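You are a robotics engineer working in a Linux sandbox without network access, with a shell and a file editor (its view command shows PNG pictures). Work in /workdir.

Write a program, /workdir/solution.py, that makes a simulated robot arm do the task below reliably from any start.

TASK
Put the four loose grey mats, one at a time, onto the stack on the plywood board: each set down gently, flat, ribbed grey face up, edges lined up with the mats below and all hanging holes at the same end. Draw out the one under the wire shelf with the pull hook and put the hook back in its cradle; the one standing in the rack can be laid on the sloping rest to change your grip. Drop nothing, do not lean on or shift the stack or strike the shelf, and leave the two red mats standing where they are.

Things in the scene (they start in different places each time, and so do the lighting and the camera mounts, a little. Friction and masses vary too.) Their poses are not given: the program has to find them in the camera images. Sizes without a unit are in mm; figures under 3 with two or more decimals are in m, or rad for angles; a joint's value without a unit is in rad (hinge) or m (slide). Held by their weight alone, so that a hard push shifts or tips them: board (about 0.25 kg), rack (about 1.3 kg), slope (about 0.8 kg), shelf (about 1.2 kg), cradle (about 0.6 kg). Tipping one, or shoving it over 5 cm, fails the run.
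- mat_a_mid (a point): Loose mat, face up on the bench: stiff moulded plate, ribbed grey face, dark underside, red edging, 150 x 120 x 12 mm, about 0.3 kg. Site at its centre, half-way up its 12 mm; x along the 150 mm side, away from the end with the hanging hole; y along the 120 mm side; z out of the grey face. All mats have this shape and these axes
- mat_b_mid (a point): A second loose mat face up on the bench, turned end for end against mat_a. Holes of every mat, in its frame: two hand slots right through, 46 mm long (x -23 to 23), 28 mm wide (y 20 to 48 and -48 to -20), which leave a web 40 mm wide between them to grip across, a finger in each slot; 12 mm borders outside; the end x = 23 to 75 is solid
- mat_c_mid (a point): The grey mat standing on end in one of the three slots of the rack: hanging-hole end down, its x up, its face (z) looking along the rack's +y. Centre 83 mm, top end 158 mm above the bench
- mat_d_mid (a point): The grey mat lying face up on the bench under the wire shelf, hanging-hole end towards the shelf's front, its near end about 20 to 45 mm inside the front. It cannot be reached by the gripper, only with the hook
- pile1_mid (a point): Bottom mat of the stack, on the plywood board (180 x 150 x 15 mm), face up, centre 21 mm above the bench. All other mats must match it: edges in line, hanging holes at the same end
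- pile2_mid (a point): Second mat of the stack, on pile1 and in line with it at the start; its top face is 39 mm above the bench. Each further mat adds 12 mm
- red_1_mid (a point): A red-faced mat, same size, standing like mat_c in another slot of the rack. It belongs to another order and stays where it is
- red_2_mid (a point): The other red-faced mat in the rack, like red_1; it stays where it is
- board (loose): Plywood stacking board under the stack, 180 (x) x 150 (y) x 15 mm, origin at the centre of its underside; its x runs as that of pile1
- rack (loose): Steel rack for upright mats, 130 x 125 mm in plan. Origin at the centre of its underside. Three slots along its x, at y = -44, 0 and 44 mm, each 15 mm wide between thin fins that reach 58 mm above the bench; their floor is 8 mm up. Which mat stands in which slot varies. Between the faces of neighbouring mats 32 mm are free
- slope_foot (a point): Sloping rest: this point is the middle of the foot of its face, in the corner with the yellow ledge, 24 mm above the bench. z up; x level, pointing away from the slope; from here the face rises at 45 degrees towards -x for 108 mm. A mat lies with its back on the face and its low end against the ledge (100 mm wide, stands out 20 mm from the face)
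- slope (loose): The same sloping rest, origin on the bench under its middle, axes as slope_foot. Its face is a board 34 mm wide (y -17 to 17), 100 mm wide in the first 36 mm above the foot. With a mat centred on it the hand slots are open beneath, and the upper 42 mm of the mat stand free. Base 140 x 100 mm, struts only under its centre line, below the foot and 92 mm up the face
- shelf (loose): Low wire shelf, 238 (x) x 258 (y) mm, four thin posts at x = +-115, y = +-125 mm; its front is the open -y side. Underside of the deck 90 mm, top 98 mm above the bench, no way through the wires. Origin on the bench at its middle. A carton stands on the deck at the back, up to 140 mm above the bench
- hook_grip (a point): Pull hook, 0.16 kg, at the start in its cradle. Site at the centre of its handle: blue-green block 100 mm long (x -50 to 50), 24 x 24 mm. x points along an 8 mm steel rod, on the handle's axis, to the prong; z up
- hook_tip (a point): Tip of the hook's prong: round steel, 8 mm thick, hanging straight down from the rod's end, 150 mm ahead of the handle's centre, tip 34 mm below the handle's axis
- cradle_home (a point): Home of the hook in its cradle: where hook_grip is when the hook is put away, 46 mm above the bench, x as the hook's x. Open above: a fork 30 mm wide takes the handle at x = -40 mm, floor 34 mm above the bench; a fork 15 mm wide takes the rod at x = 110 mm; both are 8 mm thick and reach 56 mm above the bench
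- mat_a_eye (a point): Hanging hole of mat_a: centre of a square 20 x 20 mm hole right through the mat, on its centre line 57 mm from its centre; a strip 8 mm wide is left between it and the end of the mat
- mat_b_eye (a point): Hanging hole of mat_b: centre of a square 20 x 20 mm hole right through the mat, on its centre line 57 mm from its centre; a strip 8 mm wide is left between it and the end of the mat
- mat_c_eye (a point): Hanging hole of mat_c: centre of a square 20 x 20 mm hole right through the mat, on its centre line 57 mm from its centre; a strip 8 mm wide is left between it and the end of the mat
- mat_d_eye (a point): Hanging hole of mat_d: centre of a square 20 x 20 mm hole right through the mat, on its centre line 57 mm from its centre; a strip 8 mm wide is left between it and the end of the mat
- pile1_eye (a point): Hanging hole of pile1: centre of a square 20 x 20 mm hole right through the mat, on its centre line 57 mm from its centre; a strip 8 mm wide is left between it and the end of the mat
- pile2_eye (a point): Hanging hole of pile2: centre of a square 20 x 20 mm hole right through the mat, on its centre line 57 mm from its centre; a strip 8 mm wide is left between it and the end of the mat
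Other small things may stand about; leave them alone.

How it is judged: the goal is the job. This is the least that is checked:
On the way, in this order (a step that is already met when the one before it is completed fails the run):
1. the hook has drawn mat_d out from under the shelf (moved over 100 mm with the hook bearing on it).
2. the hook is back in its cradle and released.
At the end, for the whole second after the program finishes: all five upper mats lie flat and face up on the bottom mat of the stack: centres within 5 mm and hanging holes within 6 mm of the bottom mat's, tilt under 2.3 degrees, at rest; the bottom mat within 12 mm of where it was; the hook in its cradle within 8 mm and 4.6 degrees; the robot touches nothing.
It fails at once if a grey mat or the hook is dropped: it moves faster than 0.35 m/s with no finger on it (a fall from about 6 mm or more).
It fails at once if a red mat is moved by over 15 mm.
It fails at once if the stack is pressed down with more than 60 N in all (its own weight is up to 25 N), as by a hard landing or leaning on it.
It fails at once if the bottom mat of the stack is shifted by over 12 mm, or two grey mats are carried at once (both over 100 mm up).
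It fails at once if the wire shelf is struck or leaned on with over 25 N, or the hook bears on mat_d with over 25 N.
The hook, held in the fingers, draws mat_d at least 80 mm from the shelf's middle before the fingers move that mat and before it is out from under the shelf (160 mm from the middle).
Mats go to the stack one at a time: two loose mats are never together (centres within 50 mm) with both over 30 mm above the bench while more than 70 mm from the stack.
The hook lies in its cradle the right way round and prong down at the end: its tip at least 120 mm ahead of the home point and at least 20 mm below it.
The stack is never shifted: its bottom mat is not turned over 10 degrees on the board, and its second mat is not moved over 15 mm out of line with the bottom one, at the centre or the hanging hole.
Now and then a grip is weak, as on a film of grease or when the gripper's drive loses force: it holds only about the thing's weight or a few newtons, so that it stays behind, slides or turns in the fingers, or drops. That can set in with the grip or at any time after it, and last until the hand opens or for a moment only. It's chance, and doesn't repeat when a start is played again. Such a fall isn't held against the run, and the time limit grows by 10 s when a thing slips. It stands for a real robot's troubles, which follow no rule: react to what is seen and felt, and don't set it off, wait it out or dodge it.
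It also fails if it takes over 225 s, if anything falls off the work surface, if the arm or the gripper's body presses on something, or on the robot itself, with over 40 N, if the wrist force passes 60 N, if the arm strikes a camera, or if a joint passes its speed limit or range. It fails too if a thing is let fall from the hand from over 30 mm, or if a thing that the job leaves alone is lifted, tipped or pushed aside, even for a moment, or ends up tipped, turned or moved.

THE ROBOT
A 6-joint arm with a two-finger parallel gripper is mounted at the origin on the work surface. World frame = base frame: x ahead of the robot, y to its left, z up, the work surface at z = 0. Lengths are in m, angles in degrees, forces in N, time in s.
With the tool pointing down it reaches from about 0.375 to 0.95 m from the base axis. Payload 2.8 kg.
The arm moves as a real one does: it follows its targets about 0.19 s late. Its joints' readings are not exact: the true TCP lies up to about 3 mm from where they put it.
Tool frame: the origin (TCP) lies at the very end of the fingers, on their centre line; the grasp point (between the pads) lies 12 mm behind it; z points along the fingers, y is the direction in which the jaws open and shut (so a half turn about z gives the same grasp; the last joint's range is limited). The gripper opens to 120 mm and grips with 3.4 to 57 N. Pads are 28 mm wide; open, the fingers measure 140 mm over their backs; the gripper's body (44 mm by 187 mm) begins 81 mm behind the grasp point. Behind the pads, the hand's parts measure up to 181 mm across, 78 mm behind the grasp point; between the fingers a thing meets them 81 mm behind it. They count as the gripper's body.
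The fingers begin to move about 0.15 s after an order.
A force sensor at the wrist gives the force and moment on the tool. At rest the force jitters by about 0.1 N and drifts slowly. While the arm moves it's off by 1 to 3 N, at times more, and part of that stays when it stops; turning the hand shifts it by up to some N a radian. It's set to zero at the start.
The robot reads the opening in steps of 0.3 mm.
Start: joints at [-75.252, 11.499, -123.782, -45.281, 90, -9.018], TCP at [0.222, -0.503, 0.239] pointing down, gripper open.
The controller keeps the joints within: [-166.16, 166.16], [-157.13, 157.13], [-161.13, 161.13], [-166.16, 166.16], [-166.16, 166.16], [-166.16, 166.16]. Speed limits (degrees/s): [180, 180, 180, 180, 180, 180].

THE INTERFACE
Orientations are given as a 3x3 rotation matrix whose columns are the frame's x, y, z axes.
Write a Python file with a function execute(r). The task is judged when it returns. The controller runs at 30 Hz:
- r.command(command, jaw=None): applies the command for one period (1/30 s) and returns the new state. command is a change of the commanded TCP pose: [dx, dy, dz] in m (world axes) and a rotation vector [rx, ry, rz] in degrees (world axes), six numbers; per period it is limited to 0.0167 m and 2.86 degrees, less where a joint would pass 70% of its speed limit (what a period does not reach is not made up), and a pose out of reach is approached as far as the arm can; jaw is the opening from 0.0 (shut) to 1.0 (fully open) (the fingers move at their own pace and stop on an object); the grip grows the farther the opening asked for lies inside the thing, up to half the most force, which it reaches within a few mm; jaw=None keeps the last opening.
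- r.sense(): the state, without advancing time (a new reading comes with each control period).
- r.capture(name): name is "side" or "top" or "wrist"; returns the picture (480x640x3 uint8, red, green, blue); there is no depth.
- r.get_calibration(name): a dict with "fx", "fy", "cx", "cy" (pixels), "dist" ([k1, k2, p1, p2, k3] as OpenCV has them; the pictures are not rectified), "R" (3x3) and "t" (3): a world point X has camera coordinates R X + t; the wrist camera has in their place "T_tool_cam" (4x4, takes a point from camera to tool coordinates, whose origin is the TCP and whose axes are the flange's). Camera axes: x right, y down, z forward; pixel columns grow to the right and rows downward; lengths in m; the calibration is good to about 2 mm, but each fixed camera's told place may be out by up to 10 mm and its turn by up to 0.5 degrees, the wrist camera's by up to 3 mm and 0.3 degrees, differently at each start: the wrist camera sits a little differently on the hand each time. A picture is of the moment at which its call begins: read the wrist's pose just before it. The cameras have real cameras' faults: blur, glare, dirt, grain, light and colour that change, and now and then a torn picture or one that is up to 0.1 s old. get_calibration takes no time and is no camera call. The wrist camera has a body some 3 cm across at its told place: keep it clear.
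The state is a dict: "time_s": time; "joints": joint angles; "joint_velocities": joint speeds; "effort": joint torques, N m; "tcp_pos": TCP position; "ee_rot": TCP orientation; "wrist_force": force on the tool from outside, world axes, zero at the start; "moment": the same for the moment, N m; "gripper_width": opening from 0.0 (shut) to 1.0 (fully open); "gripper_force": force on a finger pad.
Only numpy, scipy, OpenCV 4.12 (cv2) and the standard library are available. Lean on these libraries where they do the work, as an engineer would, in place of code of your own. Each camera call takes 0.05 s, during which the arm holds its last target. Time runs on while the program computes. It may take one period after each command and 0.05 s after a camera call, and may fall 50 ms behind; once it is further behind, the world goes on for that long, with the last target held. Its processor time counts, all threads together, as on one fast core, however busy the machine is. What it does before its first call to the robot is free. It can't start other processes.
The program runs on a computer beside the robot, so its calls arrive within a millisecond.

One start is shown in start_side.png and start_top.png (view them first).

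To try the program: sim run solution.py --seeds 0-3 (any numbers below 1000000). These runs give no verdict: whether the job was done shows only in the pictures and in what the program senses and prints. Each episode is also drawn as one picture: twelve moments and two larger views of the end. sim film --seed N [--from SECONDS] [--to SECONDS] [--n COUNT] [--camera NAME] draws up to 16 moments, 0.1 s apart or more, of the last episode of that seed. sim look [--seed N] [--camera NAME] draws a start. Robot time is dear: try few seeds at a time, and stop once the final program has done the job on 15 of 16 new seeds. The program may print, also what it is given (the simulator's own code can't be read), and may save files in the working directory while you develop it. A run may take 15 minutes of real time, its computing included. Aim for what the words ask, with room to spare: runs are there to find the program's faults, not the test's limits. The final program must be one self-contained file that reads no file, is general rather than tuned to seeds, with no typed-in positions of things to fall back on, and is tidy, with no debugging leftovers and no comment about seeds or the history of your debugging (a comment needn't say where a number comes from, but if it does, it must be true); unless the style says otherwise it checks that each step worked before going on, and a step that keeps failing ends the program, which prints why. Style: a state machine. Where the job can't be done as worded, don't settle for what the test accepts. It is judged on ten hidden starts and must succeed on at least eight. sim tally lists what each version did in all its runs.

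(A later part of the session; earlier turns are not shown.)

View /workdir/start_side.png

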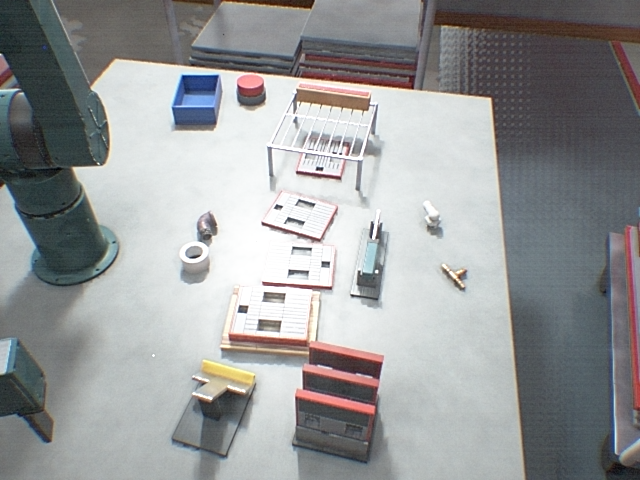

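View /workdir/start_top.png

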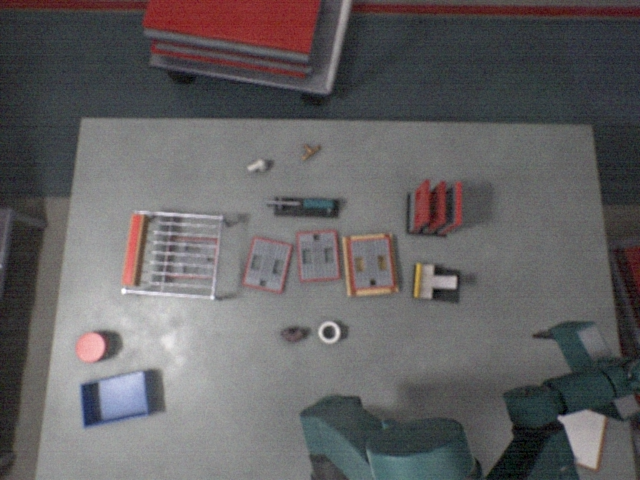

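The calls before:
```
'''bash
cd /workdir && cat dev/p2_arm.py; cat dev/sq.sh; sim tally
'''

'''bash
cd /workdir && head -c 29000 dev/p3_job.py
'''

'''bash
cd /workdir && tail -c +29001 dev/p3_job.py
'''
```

```text


# ---------------------------------------------------------------- the arm

PERIOD = 1 / 30
FULL_OPENING = 120 * MM
WRIST_OFFSET, WRIST_TO_TCP = 0.0862, 0.2401
LAST_JOINT_LIMIT = 160
BUMP_FORCE = 22         # N
FIRM_GRIP = 20          # N
DOWN = rotation(180 * X)


class Failure(Exception):
    """The job cannot go on."""


class Slipped(Exception):
    """The thing in the fingers is gone."""


class Bumped(Exception):
    """The hand met something in a move that should have been free."""


def first_and_last_joint(T):
    wrist = T[:3, 3] - WRIST_TO_TCP * T[:3, 2]
    first = np.arctan2(wrist[1], wrist[0]) - np.arcsin(min(1, WRIST_OFFSET / np.hypot(*wrist[:2])))
    axis = np.array([np.sin(first), -np.cos(first), 0])
    return np.degrees([first, np.arctan2(axis @ T[:3, 0], axis @ T[:3, 1])])


def last_joint(T):
    return first_and_last_joint(T)[1]


def lean_and_yaw(T):
    """Splits a tool orientation into a lean from the vertical (rotation vector) and a yaw."""
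    axis = np.cross(-Z, T[:3, 2])
    lean = axis / (np.linalg.norm(axis) + 1e-12) * angle_between(-Z, T[:3, 2])
    return lean, yaw_of(rotation(-lean) @ T[:3, :3])


def tool_pose(position, yaw, lean=(0, 0, 0)):
    return pose(position, rotation(lean) @ rotation(yaw * Z) @ DOWN)


def easier_turn(T):
    """T or its half turn, whichever keeps the last joint nearer to the middle of its range."""
    return min((T, T @ HALF_TURN), key=lambda A: abs(last_joint(A)))


class Arm:
    """Smooth moves, guarded moves, the gripper and the wrist camera."""

    def __init__(self, robot):
        self.robot = robot
        calibration = robot.get_calibration("wrist")
        self.camera, self.mount = Camera(calibration), np.array(calibration["T_tool_cam"])
        self.state = robot.sense()
        self.height_error = 0.0     # true TCP height less the reading
        self.goal = self.pose
        self.jaw = FULL_OPENING
        self.held_width = None

    @property
    def pose(self):
        return pose(self.state["tcp_pos"] + self.height_error * Z, self.state["ee_rot"])

    @property
    def force(self):
        return np.array(self.state["wrist_force"])

    @property
    def opening(self):
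        return self.state["gripper_width"] * FULL_OPENING

    @property
    def grips_firmly(self):
        return self.state["gripper_force"] > FIRM_GRIP

    @property
    def time(self):
        return self.state["time_s"]

    def step(self, goal=None):
        goal = self.goal if goal is None else goal
        turn = Rotation.from_matrix(goal[:3, :3] @ self.goal[:3, :3].T).as_rotvec(degrees=True)
        self.state = self.robot.command(np.r_[goal[:3, 3] - self.goal[:3, 3], turn],
                                        jaw=self.jaw / FULL_OPENING)
        self.goal = goal
        if self.held_width and self.opening < self.held_width - 5 * MM:
            self.held_width = None
            raise Slipped

    def wait(self, seconds):
        """Holds still; returns the mean wrist force."""
        forces = []
        for _ in range(round(seconds / PERIOD)):
            self.step()
            forces.append(self.force)
        return np.mean(forces, axis=0)

    def move(self, target, speed=0.4, pivot=(0, 0, 0), limit=BUMP_FORCE):
        """Takes `pivot` (tool frame) along a straight line, turning the way the last joint can."""
        if abs(last_joint(target)) > LAST_JOINT_LIMIT + 5:
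            raise Failure("a pose is beyond the last joint's range")
        (lean0, yaw0), (lean1, yaw1) = lean_and_yaw(self.goal), lean_and_yaw(target)
        first, last = first_and_last_joint(target) - first_and_last_joint(self.goal)
        turn = first - last + wrap(yaw1 - yaw0 - first + last)
        start, end = apply(self.goal, pivot), apply(target, pivot)
        length = max(np.linalg.norm(end - start), np.linalg.norm(target[:3, 3] - self.goal[:3, 3]))
        angle = np.hypot(turn, np.linalg.norm(lean1 - lean0))
        cruise = max(length / speed, angle / 78, abs(last) / 110)
        ramp = np.clip(max(np.sqrt(length / 1.2), np.sqrt(angle / 300)), 0.1, 0.35)
        pace = np.convolve(np.ones(int(max(cruise, ramp) / PERIOD) + 1), np.hanning(int(ramp / PERIOD) + 4)[1:-1])
        before = self.force
        for u in np.cumsum(pace) / pace.sum():
            T = tool_pose(start + u * (end - start), yaw0 + u * turn, lean0 + u * (lean1 - lean0))
            self.step(T @ pose(-np.asarray(pivot)))
            if min(np.linalg.norm(self.force - before), np.linalg.norm(self.force)) > limit:
                self.give_way()
                raise Bumped

    def move_by(self, offset, speed=0.4, limit=BUMP_FORCE):
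        self.move(shifted(self.goal, offset), speed, limit=limit)

    def rise_to(self, height, speed=0.3):
        if self.goal[2, 3] < height:
            self.move_by((height - self.goal[2, 3]) * Z, speed)

    def give_way(self):
        """Takes the goal back to where the arm is."""
        here = self.pose
        while np.linalg.norm(gap := here[:3, 3] - self.goal[:3, 3]) > 1e-6:
            self.step(shifted(self.goal, gap * min(1, 10 * MM / np.linalg.norm(gap))))

    def settle(self, tolerance=1.5 * MM):
        """Waits for the arm to reach its goal; takes up an offset that stays."""
        self.wait(0.2)
        for _ in range(2):
            for _ in range(30):
                error = np.linalg.norm(self.pose[:3, 3] - self.goal[:3, 3])
                if error < tolerance and np.abs(self.state["joint_velocities"]).max() < 2:
                    return
                self.step()
            if error < 2.5 * MM:
                return
            target, self.goal = self.goal, self.pose
            self.move(target)

    def touch(self, direction, reach, force=1.2, speed=0.006):
        """Creeps along a direction until something resists; True if it did within reach."""
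        before, start = self.wait(0.1), self.goal
        steps = int(reach / speed / PERIOD) + 1
        pushes = [0.0]
        for i in range(1, steps + 9):
            self.step(shifted(start, direction * reach * min(1, i / steps)))
            pushes.append((before - self.force) @ direction)
            if min(pushes[-2:]) > force or pushes[-1] > 1.6 * force:
                self.step(shifted(self.goal, direction * ((self.pose - self.goal)[:3, 3] @ direction)))
                if (before - self.wait(0.1)) @ direction > force / 2:
                    return True
        return False

    def close_on(self, width):
        """Closes the fingers gently; True if they hold something of that width firmly."""
        self.jaw = self.opening
        while self.jaw > max(width - 12 * MM, 0):
            self.jaw = max(self.jaw - 2 * MM, 0)
            self.step()
        self.wait(0.35)
        if abs(self.opening - width) < 3 * MM and self.grips_firmly:
            self.held_width = self.opening
        return self.held_width is not None

    def open_to(self, opening):
        self.held_width = None
        while self.jaw < opening:
            self.jaw = min(self.jaw + 3 * MM, opening)
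            self.step()
        self.jaw = opening
        for _ in range(20):
            if abs(self.opening - opening) < 2 * MM:
                break
            self.step()

    def camera_over(self, point, height, yaw, ahead=0.0):
        """The upright tool pose that puts the wrist camera above a point, or so far ahead of it."""
        T = tool_pose((point[0], point[1], height), yaw)
        return T @ pose(ahead * X - self.mount[:3, 3] * (1, 1, 0))

    def look(self, pause=0):
        """A wrist picture, taken at rest. A pause lets the last creep die away."""
        self.settle()
        if pause:
            self.wait(pause)
        self.state = self.robot.sense()
        carrier, clear = self.pose, hand_mask(self.camera.K, self.mount, self.opening)
        return View(self.camera, self.robot.capture("wrist"), self.mount, carrier, clear)
awk '/ s  [a-z_]+$/{printf "%s:%s ",$1,$3; next}{print}' $1
version 1, dev/probe.py: 1 runs, on seeds 0; peak wrist force 1 N, highest fall 0 mm, largest shift of a thing to be left alone 0 mm
version 2, dev/survey.py: 3 runs, on seeds 2,4-5; peak wrist force 3 N, highest fall 0 mm, largest shift of a thing to be left alone 0 mm
version 3, dev/snap.py: 20 runs, on seeds 10-29; peak wrist force 1 N, highest fall 0 mm, largest shift of a thing to be left alone 0 mm
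version 4, dev/dbg.py: 1 runs, on seeds 2; peak wrist force 25 N, highest fall 0 mm, largest shift of a thing to be left alone 3 mm
version 5, dev/dbg.py: 4 runs, on seeds 3-6; peak wrist force 9 N, highest fall 1 mm, largest shift of a thing to be left alone 2 mm
version 6, dev/dbg.py: 4 runs, on seeds 4,7-9; peak wrist force 8 N, highest fall 2 mm, largest shift of a thing to be left alone 2 mm
version 7, dev/inj_A.py: 1 runs, on seeds 8; peak wrist force 8 N, highest fall 32 mm, largest shift of a thing to be left alone 2 mm
version 8, dev/inj_B.py: 1 runs, on seeds 30; peak wrist force 20 N, highest fall 11 mm, largest shift of a thing to be left alone 1 mm
version 9, dev/inj_C.py: 1 runs, on seeds 31; peak wrist force 8 N, highest fall 68 mm, largest shift of a thing to be left alone 1 mm
version 10, dev/dbg.py: 6 runs, on seeds 100-105; peak wrist force 9 N, highest fall 0 mm, largest shift of a thing to be left alone 2 mm
version 11, dev/rk.py: 4 runs, on seeds 4,6,16,104; peak wrist force 2 N, highest fall 0 mm, largest shift of a thing to be left alone 0 mm
The program as it stands hasn't run.
```

```text


# ---------------------------------------------------------------- the job

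WEB, HANDLE = 40 * MM, 24 * MM
SLOT_OPENING, HANDLE_OPENING, END_OPENING = 56 * MM, 50 * MM, 34 * MM
LOOK_HEIGHT = 102 * MM          # of the TCP over a mat's underside
TRAVEL_HEIGHT = 100 * MM        # clears what stands between the stack and the shelf
HIGH = 210 * MM                 # clears the rack and the carton too
HOOK_CARRY_Z = 82 * MM          # of the handle's axis: the prong passes over the cradle
SHELF_DEPTH = 45 * MM           # the most the mat's near end lies inside the shelf's front
MAT_CLEAR = SHELF_DEPTH + MAT_LENGTH + 23 * MM      # moved this far, the mat is clear of the shelf
MAT_REACHABLE = SHELF_DEPTH + MAT_LENGTH / 2 + 40 * MM      # and this far, the hand can get at its slots
IN_LINE = 2.4 * MM              # a mat further out of line is set down again
MAX_VISITS = 6                  # of one state for one mat

# The tool in the frame of the thing it grips.
WEB_GRIP = pose(-4.2 * MM * Z, DOWN)
END_GRIP = pose(48 * MM * X, np.column_stack([Y, -Z, -X]))
HOOK_GRIP = pose(HOOK_BALANCE * X, rotation(-20 * Y) @ DOWN) @ pose(12 * MM * Z)
# A mat's axes in the rack's frame and in the slope's.
RACKED = np.column_stack([Z, X, Y])
ON_SLOPE = np.column_stack([SLOPE_UP, -Y, SLOPE_OUT])
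# The hook standing on the bench on its prong and the heel of its handle.
HOOK_ON_BENCH = pose(17.4 * MM * Z, rotation(-6.3 * Y))


def levelled(T, z=None):
    return level_pose(*T[:2, 3], T[2, 3] if z is None else z, yaw_of(T))


def tilt_of(T):
    return angle_between(T[:3, 2], Z)


def misalignment(A, B):
    """The largest horizontal distance between the corners of two mats."""
    corners = np.array([(x, y, 0) for x in (-1, 1) for y in (-1, 1)]) * (MAT_LENGTH, MAT_WIDTH, 0) / 2
    return np.linalg.norm((apply(A, corners) - apply(B, corners))[:, :2], axis=1).max()


def clearance(point, mat):
    """Horizontal distance from a point to a level mat."""
    local = apply(np.linalg.inv(mat), point)[:2]
    return np.linalg.norm(np.maximum(np.abs(local) - (MAT_LENGTH / 2, MAT_WIDTH / 2), 0))


def in_reach(T):
    return 0.375 < np.hypot(*T[:2, 3]) < 0.95 and T[0, 3] > 0.3


def turned_towards(T, axis, direction):
    """T or its half turn, whichever has the given axis pointing more along a direction."""
    return T if T[:2, axis] @ direction[:2] > 0 else T @ HALF_TURN


def easier_yaw(T, offset=0):
    """The tool yaw along T's x (plus an offset), or against it, that suits the last joint."""
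    return lean_and_yaw(easier_turn(tool_pose(T[:3, 3], yaw_of(T) + offset)))[1]


def find_level_mat(view, guess):
    """The level, face-up mat near a rough guess and at its height, or None."""
    face = guess[:3, 3] + MAT_THICKNESS / 2 * Z
    for rough in search(view, mat_pattern, face, 0.04, 2 * MM, yaw_of(guess) + np.arange(-15, 16, 3), count=2):
        result = fit([view], MAT_EDGES, levelled(rough, guess[2, 3]), UPRIGHT)
        if rim_found(result) and abs((result.pose - guess)[2, 3]) < 8 * MM:
            T = right_way_round(view, result.pose)
            if T is not None:
                return levelled(T, guess[2, 3])
    return None


class Job:
    """The state machine. A state is a method that returns the next state, or None at the end."""

    def __init__(self, robot):
        self.robot, self.arm = robot, Arm(robot)
        self.visits = Counter()
        self.recovery = None        # the state that deals with a slip or a bump just now
        # Poses on the bench, rough after the survey and measured closely before use.
        self.stack = self.top_mat = self.shelf = self.rack = self.ledge = self.slope = None
        self.hook = self.hook_home = self.shelf_mat = self.free_spot = None
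        self.bench_mats = []        # loose mats still waiting on the bench
        self.mat = None             # the mat being worked on, where last seen
        self.held = None            # the pose, in the tool's frame, of the thing in the fingers
        self.way_out = np.zeros(3)  # how far the mat must yet slide to be clear of the shelf
        self.aim = np.zeros(3)      # makes up for where earlier mats came to lie
        self.stacked = self.resets = 0
        self.bench_touched = self.drawn = self.unracked = False

    def run(self):
        state = self.survey
        while state:
            name = state.__name__
            print(f"{self.arm.time:6.1f} s  {name}")
            self.visits[name] += 1
            if self.visits[name] > MAX_VISITS:
                raise Failure(f"step '{name}' keeps failing")
            try:
                state = state()
            except (Slipped, Bumped) as trouble:
                print(f"          {type(trouble).__name__.lower()}")
                if self.recovery is None:
                    raise Failure(f"the hand met something in step '{name}'") from None
                state = self.recovery

    def choose(self):
        """Picks the next piece of work."""
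        self.visits.clear()
        self.resets, self.recovery = 0, None
        if self.bench_mats:
            # A mat that needs a change of grip waits until the other has made room.
            self.bench_mats.sort(key=lambda T: (not self.plan_grip(T)[1], distance(T, self.stack)))
            self.mat = self.bench_mats.pop(0)
            return self.grip_mat
        if not self.drawn:
            return self.measure_shelf_mat
        if not self.unracked:
            return self.measure_slope
        return self.finish

    def finish(self):
        self.arm.rise_to(HIGH)
        self.arm.settle()

    # ------------------------------------------------------------ shared moves

    @property
    def next_place(self):
        """Where the next mat belongs."""
        return shifted(self.stack, (self.stacked + 1) * MAT_THICKNESS * Z)

    @property
    def slope_place(self):
        """Where a mat lies on the sloping rest."""
        return self.slope @ pose(MAT_LENGTH / 2 * SLOPE_UP + MAT_THICKNESS / 2 * SLOPE_OUT, ON_SLOPE)

    @property
    def carried(self):
        """Where the thing in the fingers is being taken."""
        return self.arm.goal @ self.held

    def carry(self, target, speed=0.25, **options):
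        self.arm.move(target @ np.linalg.inv(self.held), speed, **options)

    def travel(self, target, height=TRAVEL_HEIGHT):
        """Moves the empty hand to a target without crossing the bench below a height."""
        arm = self.arm
        if distance(arm.goal, target) > 0.03:
            arm.rise_to(height)
            arm.move(shifted(target, max(0, height - target[2, 3]) * Z))
        if not np.allclose(arm.goal, target, atol=1e-4):
            arm.move(target)

    def let_go(self, opening):
        """After a slip or a bump: opens the fingers and backs the hand away along them."""
        arm = self.arm
        self.recovery = arm.held_width = None
        arm.wait(0.3)
        arm.open_to(opening)
        arm.move(arm.goal @ pose(-35 * MM * Z), speed=0.08)

    # ------------------------------------------------------------ getting to know the bench

    def survey(self):
        """Finds everything roughly in the top camera."""
        c = self.robot.get_calibration("top")
        picture = np.median([self.robot.capture("top") for _ in range(3)], axis=0).astype(np.uint8)
        view = View(Camera(c), picture, np.linalg.inv(pose(c["t"], c["R"])))

        def find(pattern, height, near=(), avoid=(), count=1):
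            def allowed(T):
                return (in_reach(T) and all(distance(T, B) > 0.1 for B in avoid)
                        and (not near or any(distance(T, B) < 0.48 for B in near)))

            return search(view, pattern, (0.55, 0, height), 0.68, 4 * MM, range(0, 180, 6), count, allowed)

        def wood(T):
            return np.nanmean(view.patch(T, YELLOW, range(-87, 88, 3), range(-72, 73, 3), 0))

        mats = find(mat_pattern, MAT_THICKNESS, count=5)
        clearest = mats[:3]
        rack = find(rack_pattern, RACK_TOP, clearest, clearest)
        carton = find(carton_pattern, CARTON_TOP, clearest, clearest + rack)
        mats = [T for T in mats if all(distance(T, B) > 0.24 for B in carton)][:3]
        ledge = find(ledge_pattern, LEDGE_TOP, mats, mats + rack + carton)
        hook = find(handle_pattern, HOOK_HOME_Z + HANDLE / 2, mats)
        if not (rack and carton and ledge and hook and len(mats) == 3):
            return self.survey
        self.rack, self.ledge, carton, hook = rack[0], ledge[0], carton[0], hook[0]
        *mats, stack = sorted(mats, key=wood)
        self.stack = levelled(stack, FIRST_STACK_TOP - MAT_THICKNESS / 2)
        self.bench_mats = [levelled(T, MAT_THICKNESS / 2) for T in mats]
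        self.shelf = levelled(turned_towards(carton, 1, (carton - stack)[:3, 3]), 0) @ pose(-CARTON_Y * Y)
        self.hook = levelled(turned_towards(hook, 0, self.shelf[:3, 1]), HOOK_HOME_Z)
        # Where the two loose mats lie there will be room to turn one; keep that spot off the cradle.
        spot = (mats[0] + mats[1])[:3, 3] / 2
        aside = (spot - hook[:3, 3]) @ hook[:3, 1]
        self.free_spot = pose(spot + np.sign(aside) * max(0, 0.16 - abs(aside)) * hook[:3, 1])
        return self.calibrate

    def calibrate(self):
        """Measures the stack and the wrist camera's mount from views all round the stack."""
        arm, views = self.arm, []
        for turn, height in ((-80, 0.21), (0, 0.15), (80, 0.14)):
            arm.move(tool_pose((*self.stack[:2, 3], height), easier_yaw(self.stack) + turn))
            views.append(arm.look(pause=0.3))
        rough = find_level_mat(views[0], self.stack)
        if rough is None:
            return self.calibrate
        mount, stack = calibrate_mount(views, rough)
        for view in views:
            view.mount = mount
        if (np.linalg.norm((mount - arm.mount)[:3, 3]) > 10 * MM
                or not all(rim_found(fit([view], MAT_EDGES, stack, FLAT, (3,))) for view in views)):
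            return self.calibrate
        arm.mount = mount
        self.stack = self.top_mat = stack
        return self.measure_bench_mats

    def measure_bench_mats(self):
        """Tells which way round the two loose mats lie."""
        arm = self.arm
        between = np.mean(self.bench_mats, axis=0)[:3, 3]
        height = 0.17 + 0.02 * self.visits["measure_bench_mats"]
        self.travel(arm.camera_over(between, height, easier_yaw(self.bench_mats[0]), ahead=0.05))
        view = arm.look()
        mats = [find_level_mat(view, T) for T in self.bench_mats]
        if any(T is None for T in mats):
            return self.measure_bench_mats
        self.bench_mats = mats
        return self.choose

    # ------------------------------------------------------------ a mat by its hand slots

    def plan_grip(self, mat):
        """The grip for a mat, and whether the last joint can take it to the stack in that grip."""
        def cost(grip):
            here, there = last_joint(mat @ grip), last_joint(self.next_place @ grip)
            return abs(here) > LAST_JOINT_LIMIT, abs(there) > LAST_JOINT_LIMIT, abs(here) + abs(here - there)

        grip = min((WEB_GRIP, WEB_GRIP @ HALF_TURN), key=cost)
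        return grip, not any(cost(grip)[:2])

    def measure_mat(self, guess, grip=None, pause=0):
        """Looks at a mat square on and returns its pose, or None if it is not where guessed."""
        arm = self.arm
        arm.jaw = SLOT_OPENING
        grip = self.plan_grip(guess)[0] if grip is None else grip
        for step_back in (np.zeros(3), (-28 * MM, 0, -25 * MM)):
            self.travel(guess @ grip @ pose(step_back - LOOK_HEIGHT * Z))
            view = arm.look(pause)
            result = fit([view], MAT_EDGES, guess, FREE, (16, 7, 3))
            if rim_found(result, 0.4, sides=4):
                if tilt_of(result.pose) < 1.5:
                    result = fit([view], MAT_EDGES, levelled(result.pose), UPRIGHT, (3,))
                mat = right_way_round(view, result.pose)
                if mat is not None:
                    return mat
        return None

    def grip_mat(self):
        """Puts a finger into each slot and closes on the web."""
        arm = self.arm
        self.recovery = self.find_lost_mat
        mat = self.measure_mat(self.mat)
        if mat is None:
            return self.find_lost_mat
        on_bench = tilt_of(mat) < 1.5 and mat[2, 3] < MAT_THICKNESS
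        self.mat = levelled(mat, MAT_THICKNESS / 2) if on_bench else mat
        grip = self.plan_grip(self.mat)[0]
        target = self.mat @ grip
        arm.move(target @ pose(-17 * MM * Z))
        arm.settle(2 * MM)
        if on_bench and not self.bench_touched:
            arm.move(target @ pose(-4 * MM * Z), speed=0.04, limit=8)
            self.touch_bench()
        arm.move(target, speed=0.03, limit=8)
        arm.wait(0.1)
        if not arm.close_on(WEB):
            self.let_go(SLOT_OPENING)
            return self.grip_mat
        self.held = np.linalg.inv(grip)
        return self.lift_mat

    def touch_bench(self):
        """Feels for the bench, to part the arm's height error from that of the camera's mount."""
        arm = self.arm
        arm.settle()
        if not arm.touch(-Z, 11 * MM):
            raise Failure("the fingers do not meet the bench where it should be")
        error = -arm.pose[2, 3]
        arm.height_error += error
        arm.goal = shifted(arm.goal, error * Z)
        arm.mount = pose(error * Z) @ arm.mount
        self.bench_touched = True
        arm.move_by(4 * MM * Z)
        arm.wait(0.25)

    def check_mat_in_hand(self):
        """Measures the held mat in the tool's frame; raises Slipped if it is not in the fingers."""
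        for _ in range(2):
            view = self.arm.look()
            result = fit([view], MAT_EDGES, view.carrier @ self.held, BETWEEN_PADS, (24, 10, 5, 3))
            held = np.linalg.inv(view.carrier) @ result.pose
            if rim_found(result, 0.4) and abs(held[2, 3]) < 10 * MM and angle_between(held[:3, 2], -Z) < 20:
                self.held = held
                return
        raise Slipped

    def lift_mat(self):
        """Lifts the mat clear, and brings it level to where there is room to turn it."""
        arm, direct = self.arm, self.plan_grip(self.mat)[1]
        if self.way_out.any():
            arm.move_by(5 * MM * Z, speed=0.05)
            arm.move_by(self.way_out, speed=0.1)
            self.mat, self.way_out = shifted(self.mat, self.way_out), np.zeros(3)
        arm.move_by(15 * MM * Z, speed=0.06)
        gripped = self.held
        self.check_mat_in_hand()
        if (not arm.grips_firmly or (self.held - gripped)[2, 3] > 2.5 * MM
                or angle_between(self.held[:3, 2], gripped[:3, 2]) > 3):
            print("          the mat gives in the fingers")
            arm.touch(-Z, 20 * MM, speed=0.012)
            self.let_go(SLOT_OPENING)
            return self.grip_mat

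        mat = self.carried
        height = max(mat[2, 3], self.next_place[2, 3] + 12 * MM) + 45 * MM * np.sin(np.radians(tilt_of(mat)))
        turning = not direct or abs(wrap(yaw_of(mat) - yaw_of(self.stack))) > 25
        spot = self.free_spot if turning else mat
        if direct and distance(mat, self.rack) < 0.25 and distance(mat, self.stack) > 0.1:
            spot = shifted(mat, 35 * MM * unit((mat - self.rack)[:3, 3] * (1, 1, 0)))
        in_the_open = not self.bench_mats and distance(mat, self.free_spot) < 0.13 and tilt_of(mat) < 3
        if direct or not in_the_open:
            arm.move_by((height - mat[2, 3]) * Z, speed=0.15)
        if turning or tilt_of(mat) > 3:
            above = level_pose(*spot[:2, 3], self.carried[2, 3], yaw_of(mat))
            if spot is self.free_spot:
                self.carry(self.turned_to(above, last_joint(arm.goal)))
            if direct:
                self.carry(self.turned_to(above, last_joint(self.next_place @ np.linalg.inv(self.held))))
        return self.stack_mat if direct else self.turn_mat

    def turned_to(self, mat, joint):
        """A level pose for the held mat, turned so that the last joint stands at an angle."""
        now = last_joint(mat @ np.linalg.inv(self.held))
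        return level_pose(*mat[:3, 3], yaw_of(mat) + now - joint)

    def set_down(self, mat):
        """Lowers the held mat to a pose until it is borne, and lets go."""
        arm = self.arm
        self.carry(shifted(mat, 3 * MM * Z), speed=0.03, limit=8)
        arm.settle(0.7 * MM)
        if not arm.touch(-Z, 8 * MM):
            raise Slipped
        self.mat = arm.pose @ self.held
        arm.open_to(SLOT_OPENING)
        arm.move_by(20 * MM * Z, speed=0.07)

    def turn_mat(self):
        """Lays the mat down askew, so that the last joint can reach the grip the other way round."""
        self.carry(self.turned_to(levelled(self.carried), np.copysign(50, last_joint(self.arm.goal))))
        self.check_mat_in_hand()
        self.set_down(levelled(self.carried, MAT_THICKNESS / 2))
        return self.grip_mat

    def stack_mat(self):
        """Brings the mat over the stack, lines it up and sets it down."""
        target = shifted(self.next_place, self.aim)
        height = max(self.carried[2, 3], target[2, 3] + 12 * MM)
        self.carry(levelled(target, height))
        if height > target[2, 3] + 20 * MM:
            self.carry(shifted(target, 12 * MM * Z), speed=0.15)
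        self.check_mat_in_hand()
        self.set_down(target)
        return self.check_stack

    def check_stack(self):
        """Looks at the mat just set down; has it set down again if it is out of line."""
        target = self.next_place
        grip = turned_towards(self.mat @ WEB_GRIP, 0, self.arm.goal[:3, 0])
        mat = self.measure_mat(self.mat, np.linalg.inv(self.mat) @ grip, pause=0.2)
        if mat is None:
            return self.find_lost_mat
        error, offset = misalignment(mat, target), (mat - target)[:3, 3]
        print(f"          out of line by {error / MM:.1f} mm")
        if error < 4 * MM:
            self.aim = np.clip(self.aim - 0.7 * offset * (1, 1, 0), -3 * MM, 3 * MM)
        if tilt_of(mat) < 1.5 and abs(offset[2]) < 5 * MM and error < IN_LINE + min(self.resets, 2) * 0.6 * MM:
            self.stacked += 1
            self.top_mat = levelled(mat, target[2, 3])
            return self.choose
        self.mat = mat
        self.resets += 1
        return self.grip_mat

    def find_lost_mat(self):
        """Looks from above for a mat that slipped or is not where it was thought to be."""
        arm = self.arm
        last = arm.pose
        self.let_go(min(SLOT_OPENING, arm.opening + 40 * MM))
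        arm.rise_to(HIGH)
        arm.jaw = FULL_OPENING
        outlooks = [tool_pose((*T[:2, 3], 0.28), np.degrees(np.arctan2(T[1, 3], T[0, 3])))
                    for T in (last, self.stack, self.free_spot)]
        if self.unracked:
            outlooks.insert(1, self.slope_place @ self.plan_grip(self.slope_place)[0] @ pose(-0.2 * Z))
        for outlook in outlooks:
            arm.move(outlook)
            mat = self.stray_mat(arm.look())
            if mat is not None:
                self.mat = mat
                return self.grip_mat if clearance(mat[:3, 3], self.stack) < 40 * MM else self.remeasure_stack
        if self.unracked:
            return self.measure_rack
        raise Failure("the mat is nowhere to be seen face up")

    def stray_mat(self, view):
        """The face-up mat in the view that is none of those whose place is known, or None."""
        known = self.bench_mats + [self.top_mat]
        level = [shifted(T, -MAT_THICKNESS / 2 * Z)
                 for z in (MAT_THICKNESS, self.next_place[2, 3] + MAT_THICKNESS / 2)
                 for T in search(view, mat_pattern, (*view.carrier[:2, 3], z), 0.2, 3 * MM, range(0, 180, 5), 3)]
        best, best_support = None, 0
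        for rough in list(rim_candidates(view)) + level:
            result = fit([view], MAT_EDGES, rough, FREE)
            T = right_way_round(view, result.pose) if rim_found(result) else None
            if (T is None or tilt_of(T) > 55 or not 0 < T[2, 3] < 0.13
                    or any(misalignment(T, B) < 0.02 and abs((T - B)[2, 3]) < 6 * MM for B in known)
                    or (not self.drawn and distance(T, self.shelf) < 0.1)):
                continue
            if np.nansum(result.support) > best_support:
                best, best_support = T, np.nansum(result.support)
        return best

    def remeasure_stack(self):
        """A falling mat may have nudged the stack: follows it if so."""
        if distance(self.mat, self.stack) < 0.25:
            self.arm.rise_to(HIGH)
            top = self.measure_mat(self.top_mat, pause=0.2)
            if top is not None and misalignment(top, self.top_mat) > 1.5 * MM:
                top = levelled(top, self.top_mat[2, 3])
                self.stack, self.top_mat = top @ np.linalg.inv(self.top_mat) @ self.stack, top
        return self.grip_mat

    # ------------------------------------------------------------ the mat under the shelf

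    def measure_shelf_mat(self):
        """Finds the mat through the shelf's wires, from two sides so that no wire hides an edge."""
        arm = self.arm
        self.recovery = None
        inward = yaw_of(self.shelf) + 90
        if self.shelf_mat is None:
            guess = level_pose(*apply(self.shelf, -20 * MM * Y)[:2], MAT_THICKNESS / 2, inward)
            radius = 0.045 + 0.015 * self.visits["measure_shelf_mat"]
        else:
            guess, radius = self.shelf_mat @ pose(-0.08 * X), 0.14
        arm.jaw = FULL_OPENING
        views, swing = [], 0.01 + 0.008 * self.visits["measure_shelf_mat"]
        for side in (-1, 1):
            over = apply(guess, side * swing * Y)
            self.travel(arm.camera_over(over, 0.13 + radius, inward, ahead=radius / 2), 0.17)
            views.append(arm.look())
        for view in views:
            for rough in search(view, mat_pattern, guess[:3, 3] + MAT_THICKNESS / 2 * Z, radius, 2 * MM,
                                inward + np.arange(-18, 19, 3)):
                result = fit(views, MAT_EDGES, levelled(rough, guess[2, 3]), UPRIGHT, (6, 4, 3))
                if rim_found(result, 0.3) and result.support[NEAR_END] > 0.3:
                    self.mat = levelled(result.pose, guess[2, 3])
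                    self.shelf_mat = self.mat if self.shelf_mat is None else self.shelf_mat
                    return self.check_draw if self.drawn_by(self.mat) > MAT_REACHABLE else self.grip_hook
        return self.measure_shelf_mat

    def drawn_by(self, mat):
        return (self.shelf_mat - mat)[:3, 3] @ self.shelf_mat[:3, 0]

    def measure_hook(self):
        """Looks straight down on the handle; returns the hook's pose, or None."""
        arm, hook = self.arm, self.hook
        arm.jaw = FULL_OPENING
        for attempt in range(4):
            self.travel(arm.camera_over(hook[:3, 3], 0.15 + 0.015 * attempt, yaw_of(hook), ahead=0.05), 0.14)
            view = arm.look()
            fits = [fit([view], HANDLE_EDGES, levelled(rough @ pose(6 * MM * X), 0) @ lying, FLAT)
                    for lying in [pose(HOOK_HOME_Z * Z)] + [HOOK_ON_BENCH] * (self.hook_home is not None)
                    for rough in search(view, handle_pattern, (*hook[:2, 3], lying[2, 3] + HANDLE / 2), 0.04,
                                        1.5 * MM, yaw_of(hook) + np.arange(-15, 16, 3))]
            if not fits:
                continue
            result = max(fits, key=lambda f: np.nansum(f.support) + 2 * self.in_cradle(f.pose))
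            hook = result.pose
            rod = view.patch(hook, LIGHT, range(60, 100, 2), np.arange(-8, 9), 0).mean(axis=1)
            off_axis = abs(apply(np.linalg.inv(hook), view.place[:3, 3])[1])
            if np.all(result.support[:3] > 0.4) and off_axis < 18 * MM and np.ptp(rod) > 0.06:
                return hook
        return None

    def in_cradle(self, hook):
        home = self.hook_home
        return (home is not None and np.linalg.norm((hook - home)[:3, 3]) < 5 * MM
                and abs(wrap(yaw_of(hook) - yaw_of(home))) < 3)

    def grip_hook(self):
        """Takes the hook by its handle, the hand leaning back so that the camera sees the prong."""
        arm = self.arm
        self.recovery = None
        hook = self.measure_hook()
        if hook is None:
            return self.grip_hook if self.hook_home is None else self.find_lost_hook
        self.hook = hook
        self.hook_home = hook if self.hook_home is None else self.hook_home
        arm.jaw = HANDLE_OPENING
        self.recovery = self.find_lost_hook
        arm.move(shifted(hook @ HOOK_GRIP, 40 * MM * Z))
        arm.settle()
        arm.move(hook @ HOOK_GRIP, speed=0.07, limit=10)
        arm.settle()
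        if not arm.close_on(HANDLE):
            self.let_go(HANDLE_OPENING)
            return self.grip_hook
        self.held = np.linalg.inv(HOOK_GRIP)
        if not self.in_cradle(hook):
            return self.return_hook
        arm.move_by((HOOK_CARRY_Z - HOOK_HOME_Z) * Z, speed=0.06)
        return self.draw_mat

    def hook_is_firm(self, rod_in_sight=True):
        """Measures the held hook in the tool's frame; False if it is loose or has moved in the fingers."""
        nominal = np.linalg.inv(HOOK_GRIP)
        for _ in range(2):
            view = self.arm.look()
            slide = hook_slide(view, view.carrier @ nominal)
            if slide is None:
                continue
            pitch = hook_pitch(view, view.carrier @ nominal, slide) if rod_in_sight else None
            if abs(slide) < 2.5 and abs(pitch or 0) < 2.5 and self.arm.grips_firmly:
                return True
        if slide is None:
            raise Slipped
        print("          the hook gives in the fingers")
        self.held = pitched(nominal, slide, pitch or 0)
        return False

    def draw_mat(self):
        """Lowers the prong into the hanging hole and pulls the mat out along its length."""
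        arm, mat = self.arm, self.mat
        along = mat[:3, 0]
        engaged = levelled(mat @ pose(EYE_X * X), 4.5 * MM) @ pose(-HOOK_TIP)
        pull = MAT_CLEAR - self.drawn_by(mat)
        while clearance(apply(engaged, -(pull + 50 * MM) * X), self.stack) < 22 * MM:
            pull -= 2 * MM
        self.carry(levelled(shifted(engaged, -min(pull, 0.17) * along), HOOK_CARRY_Z))
        if not self.hook_is_firm():
            return self.return_hook
        self.carry(shifted(engaged, 18 * MM * Z - min(pull, 0.09) * along))
        self.carry(shifted(engaged, 18 * MM * Z), speed=0.15, limit=10)
        if not self.hook_is_firm(rod_in_sight=False):
            return self.return_hook
        self.carry(shifted(engaged, 11 * MM * Z), speed=0.04)
        arm.settle(1 * MM)
        if arm.touch(-Z, 11 * MM, force=1.5, speed=0.012) and apply(self.carried, HOOK_TIP)[2] > 8 * MM:
            print("          the prong has missed the hole")
            return self.return_hook
        arm.move_by(-pull * along, speed=0.08, limit=14)
        self.mat = shifted(mat, -(pull - 6 * MM) * along)
        arm.wait(0.2)
        arm.move_by(5 * MM * along, speed=0.03)
        return self.return_hook

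    def return_hook(self):
        """Lifts the prong clear of the mat, backs it out of the shelf, and lowers the hook into its cradle."""
        arm, home = self.arm, self.hook_home
        tip = apply(self.carried, HOOK_TIP)
        if tip[2] < 24 * MM:
            arm.move_by((24 * MM - tip[2]) * Z, speed=0.03)
        inside = apply(np.linalg.inv(self.shelf_mat), tip)[0] + MAT_LENGTH / 2 + SHELF_DEPTH + 20 * MM
        if inside > 0:
            arm.move_by(-inside * self.shelf_mat[:3, 0], speed=0.15)
        self.carry(levelled(self.carried, HOOK_CARRY_Z), speed=0.15)
        self.carry(levelled(home, HOOK_CARRY_Z))
        if self.hook_is_firm():
            self.carry(shifted(home, 4 * MM * Z), speed=0.04, limit=7)
            arm.settle()
            arm.touch(-Z, 8 * MM)
        else:
            self.carry(levelled(home, HOOK_CARRY_Z))
            arm.settle()
            arm.touch(-Z, HOOK_CARRY_Z - HOOK_HOME_Z + 8 * MM, force=5, speed=0.012)
        arm.open_to(HANDLE_OPENING)
        arm.move_by(45 * MM * Z, speed=0.12)
        self.hook = home
        return self.check_cradle

    def check_cradle(self):
        self.recovery = None
        hook = self.measure_hook()
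        if hook is None:
            return self.find_lost_hook
        self.hook = hook
        if not self.in_cradle(hook):
            return self.grip_hook
        return self.check_draw if self.drawn_by(self.mat) > MAT_REACHABLE else self.measure_shelf_mat

    def check_draw(self):
        """Sees whether the mat has come out far enough for the hand."""
        mat = self.measure_mat(self.mat)
        if mat is None or self.drawn_by(mat) < MAT_REACHABLE:
            return self.measure_shelf_mat
        self.mat, self.drawn = mat, True
        if self.drawn_by(mat) < MAT_CLEAR - 10 * MM:
```

```text
           self.way_out = (self.drawn_by(mat) - MAT_CLEAR) * self.shelf_mat[:3, 0]
        return self.grip_mat

    def find_lost_hook(self):
        """Looks from above for the hook after it has left the fingers."""
        arm = self.arm
        last = arm.pose
        self.let_go(HANDLE_OPENING)
        arm.jaw = FULL_OPENING
        for place in (last, self.hook_home):
            self.travel(arm.camera_over(place[:3, 3], 0.24, yaw_of(self.hook_home), ahead=0.06), 0.15)
            for rough in search(arm.look(), handle_pattern, (*place[:2, 3], 40 * MM), 0.14, 2.5 * MM,
                                range(0, 180, 5)):
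                self.hook = turned_towards(rough, 0, self.hook_home[:3, 0])
                return self.check_cradle if distance(rough, self.hook_home) < 15 * MM else self.grip_hook
        raise Failure("the hook is nowhere to be seen")

    # ------------------------------------------------------------ the mat in the rack

    def measure_slope(self):
        arm = self.arm
        arm.jaw = FULL_OPENING
        height = 0.175 + 0.015 * self.visits["measure_slope"]
        self.travel(arm.camera_over(self.ledge[:3, 3], height, easier_yaw(self.ledge, 90), ahead=0.015), 0.175)
        view = arm.look()
        for rough in search(view, ledge_pattern, self.ledge[:3, 3], 0.04, 1.5 * MM,
                            yaw_of(self.ledge) + np.arange(-15, 16, 3)):
            result = max((fit([view], SLOPE_EDGES, levelled(T, SLOPE_FOOT_Z) @ pose(-9 * MM * X), FLAT)
                          for T in (rough, rough @ HALF_TURN)), key=lambda f: np.nansum(f.support))
            if result.support[0] > 0.6 and np.nansum(result.support) > 2.8:
                self.slope = result.pose
                return self.measure_rack
        return self.measure_slope

    def measure_rack(self):
        """Finds the three standing mats from above and tells the grey one by its face.

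        The faces are seen well from the side: at a grazing angle they mirror their neighbours.
        """
        arm = self.arm
        arm.jaw = FULL_OPENING
        height, yaw = 0.25 + 0.015 * self.visits["measure_rack"], easier_yaw(self.rack)
        self.travel(arm.camera_over(self.rack[:3, 3], height, yaw, ahead=0.025), HIGH)
        for rough in search(arm.look(), rack_pattern, self.rack[:3, 3], 0.09, 2 * MM, range(0, 180, 3)):
            self.rack, yaw = rough, easier_yaw(rough)
            facing = turned_towards(rough, 1, (self.stack - rough)[:3, 3])
            for rack in (facing, facing @ HALF_TURN):
                swing = rack @ pose(orientation=rotation(-46 * X)) @ np.linalg.inv(rack)
                arm.move(swing @ arm.camera_over(rack[:3, 3], height, yaw, ahead=0.025))
                view = arm.look()
                mats = [rack @ pose((0, slot * RACK_PITCH, -MAT_LENGTH / 2), RACKED) for slot in (-1, 0, 1)]
                redness = [np.percentile(view.patch(T, RED, range(56, 65, 2), range(-48, 49, 2), 6), 75)
                           for T in mats]
                grey, second, _ = np.argsort(redness)
                if redness[second] > 0.12 and redness[grey] < redness[second] / 2:
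                    self.rack, self.mat = rack, mats[grey]
                    return self.grip_racked_mat
        return self.measure_rack

    def grip_racked_mat(self):
        """Grips the standing mat across its top end."""
        arm = self.arm
        self.recovery = None
        arm.jaw = 2 * END_OPENING
        arm.move(arm.camera_over(self.mat[:3, 3], 0.23, easier_yaw(self.rack), ahead=0.02))
        result = fit([arm.look()], MAT_END_EDGES, self.mat, (1, 2, 3), (12, 6, 3))
        if not (np.all(result.support[:2] > 0.4) and np.nansum(result.support[2:]) > 0.5):
            return self.measure_rack
        self.mat = result.pose
        target = easier_turn(self.mat @ END_GRIP)
        arm.jaw = END_OPENING
        self.recovery = self.leave_rack
        arm.move(shifted(target, 37 * MM * Z))
        arm.settle()
        arm.move(target, speed=0.07, limit=8)
        arm.settle()
        if not arm.close_on(MAT_THICKNESS):
            return self.leave_rack
        self.held = np.linalg.inv(target) @ self.mat
        return self.lift_from_rack

    def leave_rack(self):
        """The mat has stayed in its slot, or has dropped back into it."""
        self.let_go(END_OPENING)
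        self.arm.rise_to(HIGH)
        return self.grip_racked_mat

    def end_grip_is_firm(self):
        """Measures the mat held by its end; False if it is loose or has moved in the fingers."""
        flip = np.eye(4) if self.held[0, 1] > 0 else pose(orientation=rotation(180 * X))
        for _ in range(2):
            view = self.arm.look()
            expected = view.carrier @ self.held @ flip
            result = fit([view], MAT_SIDE_EDGES, expected, (0, 1, 2, 5), (20, 8, 3))
            found = np.sum(result.support > 0.5) >= 4
            change = np.linalg.inv(expected) @ result.pose
            if found and change[0, 3] > -6 * MM and abs(yaw_of(change)) < 2 and self.arm.grips_firmly:
                return True
        if found:       # how far it has slid down shows too poorly to be used
            self.held = self.held @ flip @ pose(-change[0, 3] * X) @ change @ flip
        print("          the mat gives in the fingers")
        return False

    def lift_from_rack(self):
        """Lifts the mat out of its slot and takes it sideways from between its neighbours."""
        arm = self.arm
        arm.move_by(30 * MM * Z, speed=0.07, limit=14)
        if not self.end_grip_is_firm() and self.visits["lift_from_rack"] < 3:
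            arm.touch(-Z, 32 * MM, force=2.5, speed=0.015)
            return self.leave_rack
        arm.move_by(90 * MM * Z, speed=0.18, limit=14)
        self.recovery = self.find_lost_mat
        self.unracked = True
        sideways = self.mat[:3, 1] * np.sign(self.mat[:3, 1] @ (self.slope - self.mat)[:3, 3])
        arm.move_by((MAT_WIDTH + 12 * MM) * sideways, speed=0.2)
        return self.lay_on_slope

    def lay_on_slope(self):
        """Tips the mat back and lets it down on the sloping rest, first on the face, then on the ledge."""
        arm, slope = self.arm, self.slope
        up, out = slope[:3, :3] @ SLOPE_UP, slope[:3, :3] @ SLOPE_OUT
        resting = self.slope_place
        self.carry(pose((*slope[:2, 3], self.carried[2, 3]), slope[:3, :3] @ np.column_stack([Z, -Y, X])))
        self.carry(shifted(resting, 14 * MM * out + 26 * MM * up), 0.2,
                   pivot=apply(self.held, -MAT_LENGTH / 2 * X))
        margin = 5 * MM if self.end_grip_is_firm() else 26 * MM
        self.carry(shifted(resting, 3 * MM * out + margin * up), speed=0.05, limit=8)
        arm.settle()
        if not (arm.touch(-out, 12 * MM, force=1.5) and arm.touch(-up, margin + 9 * MM, force=1.8)):
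            raise Slipped
        self.mat = resting
        arm.open_to(END_OPENING)
        arm.move_by(45 * MM * up, speed=0.12)
        arm.rise_to(0.19)
        return self.grip_mat


def execute(r):
    cv2.setNumThreads(1)
    try:
        Job(r).run()
        print("done: four mats stacked, hook in its cradle")
    except Failure as failure:
        print(f"stopped: {failure}")
```

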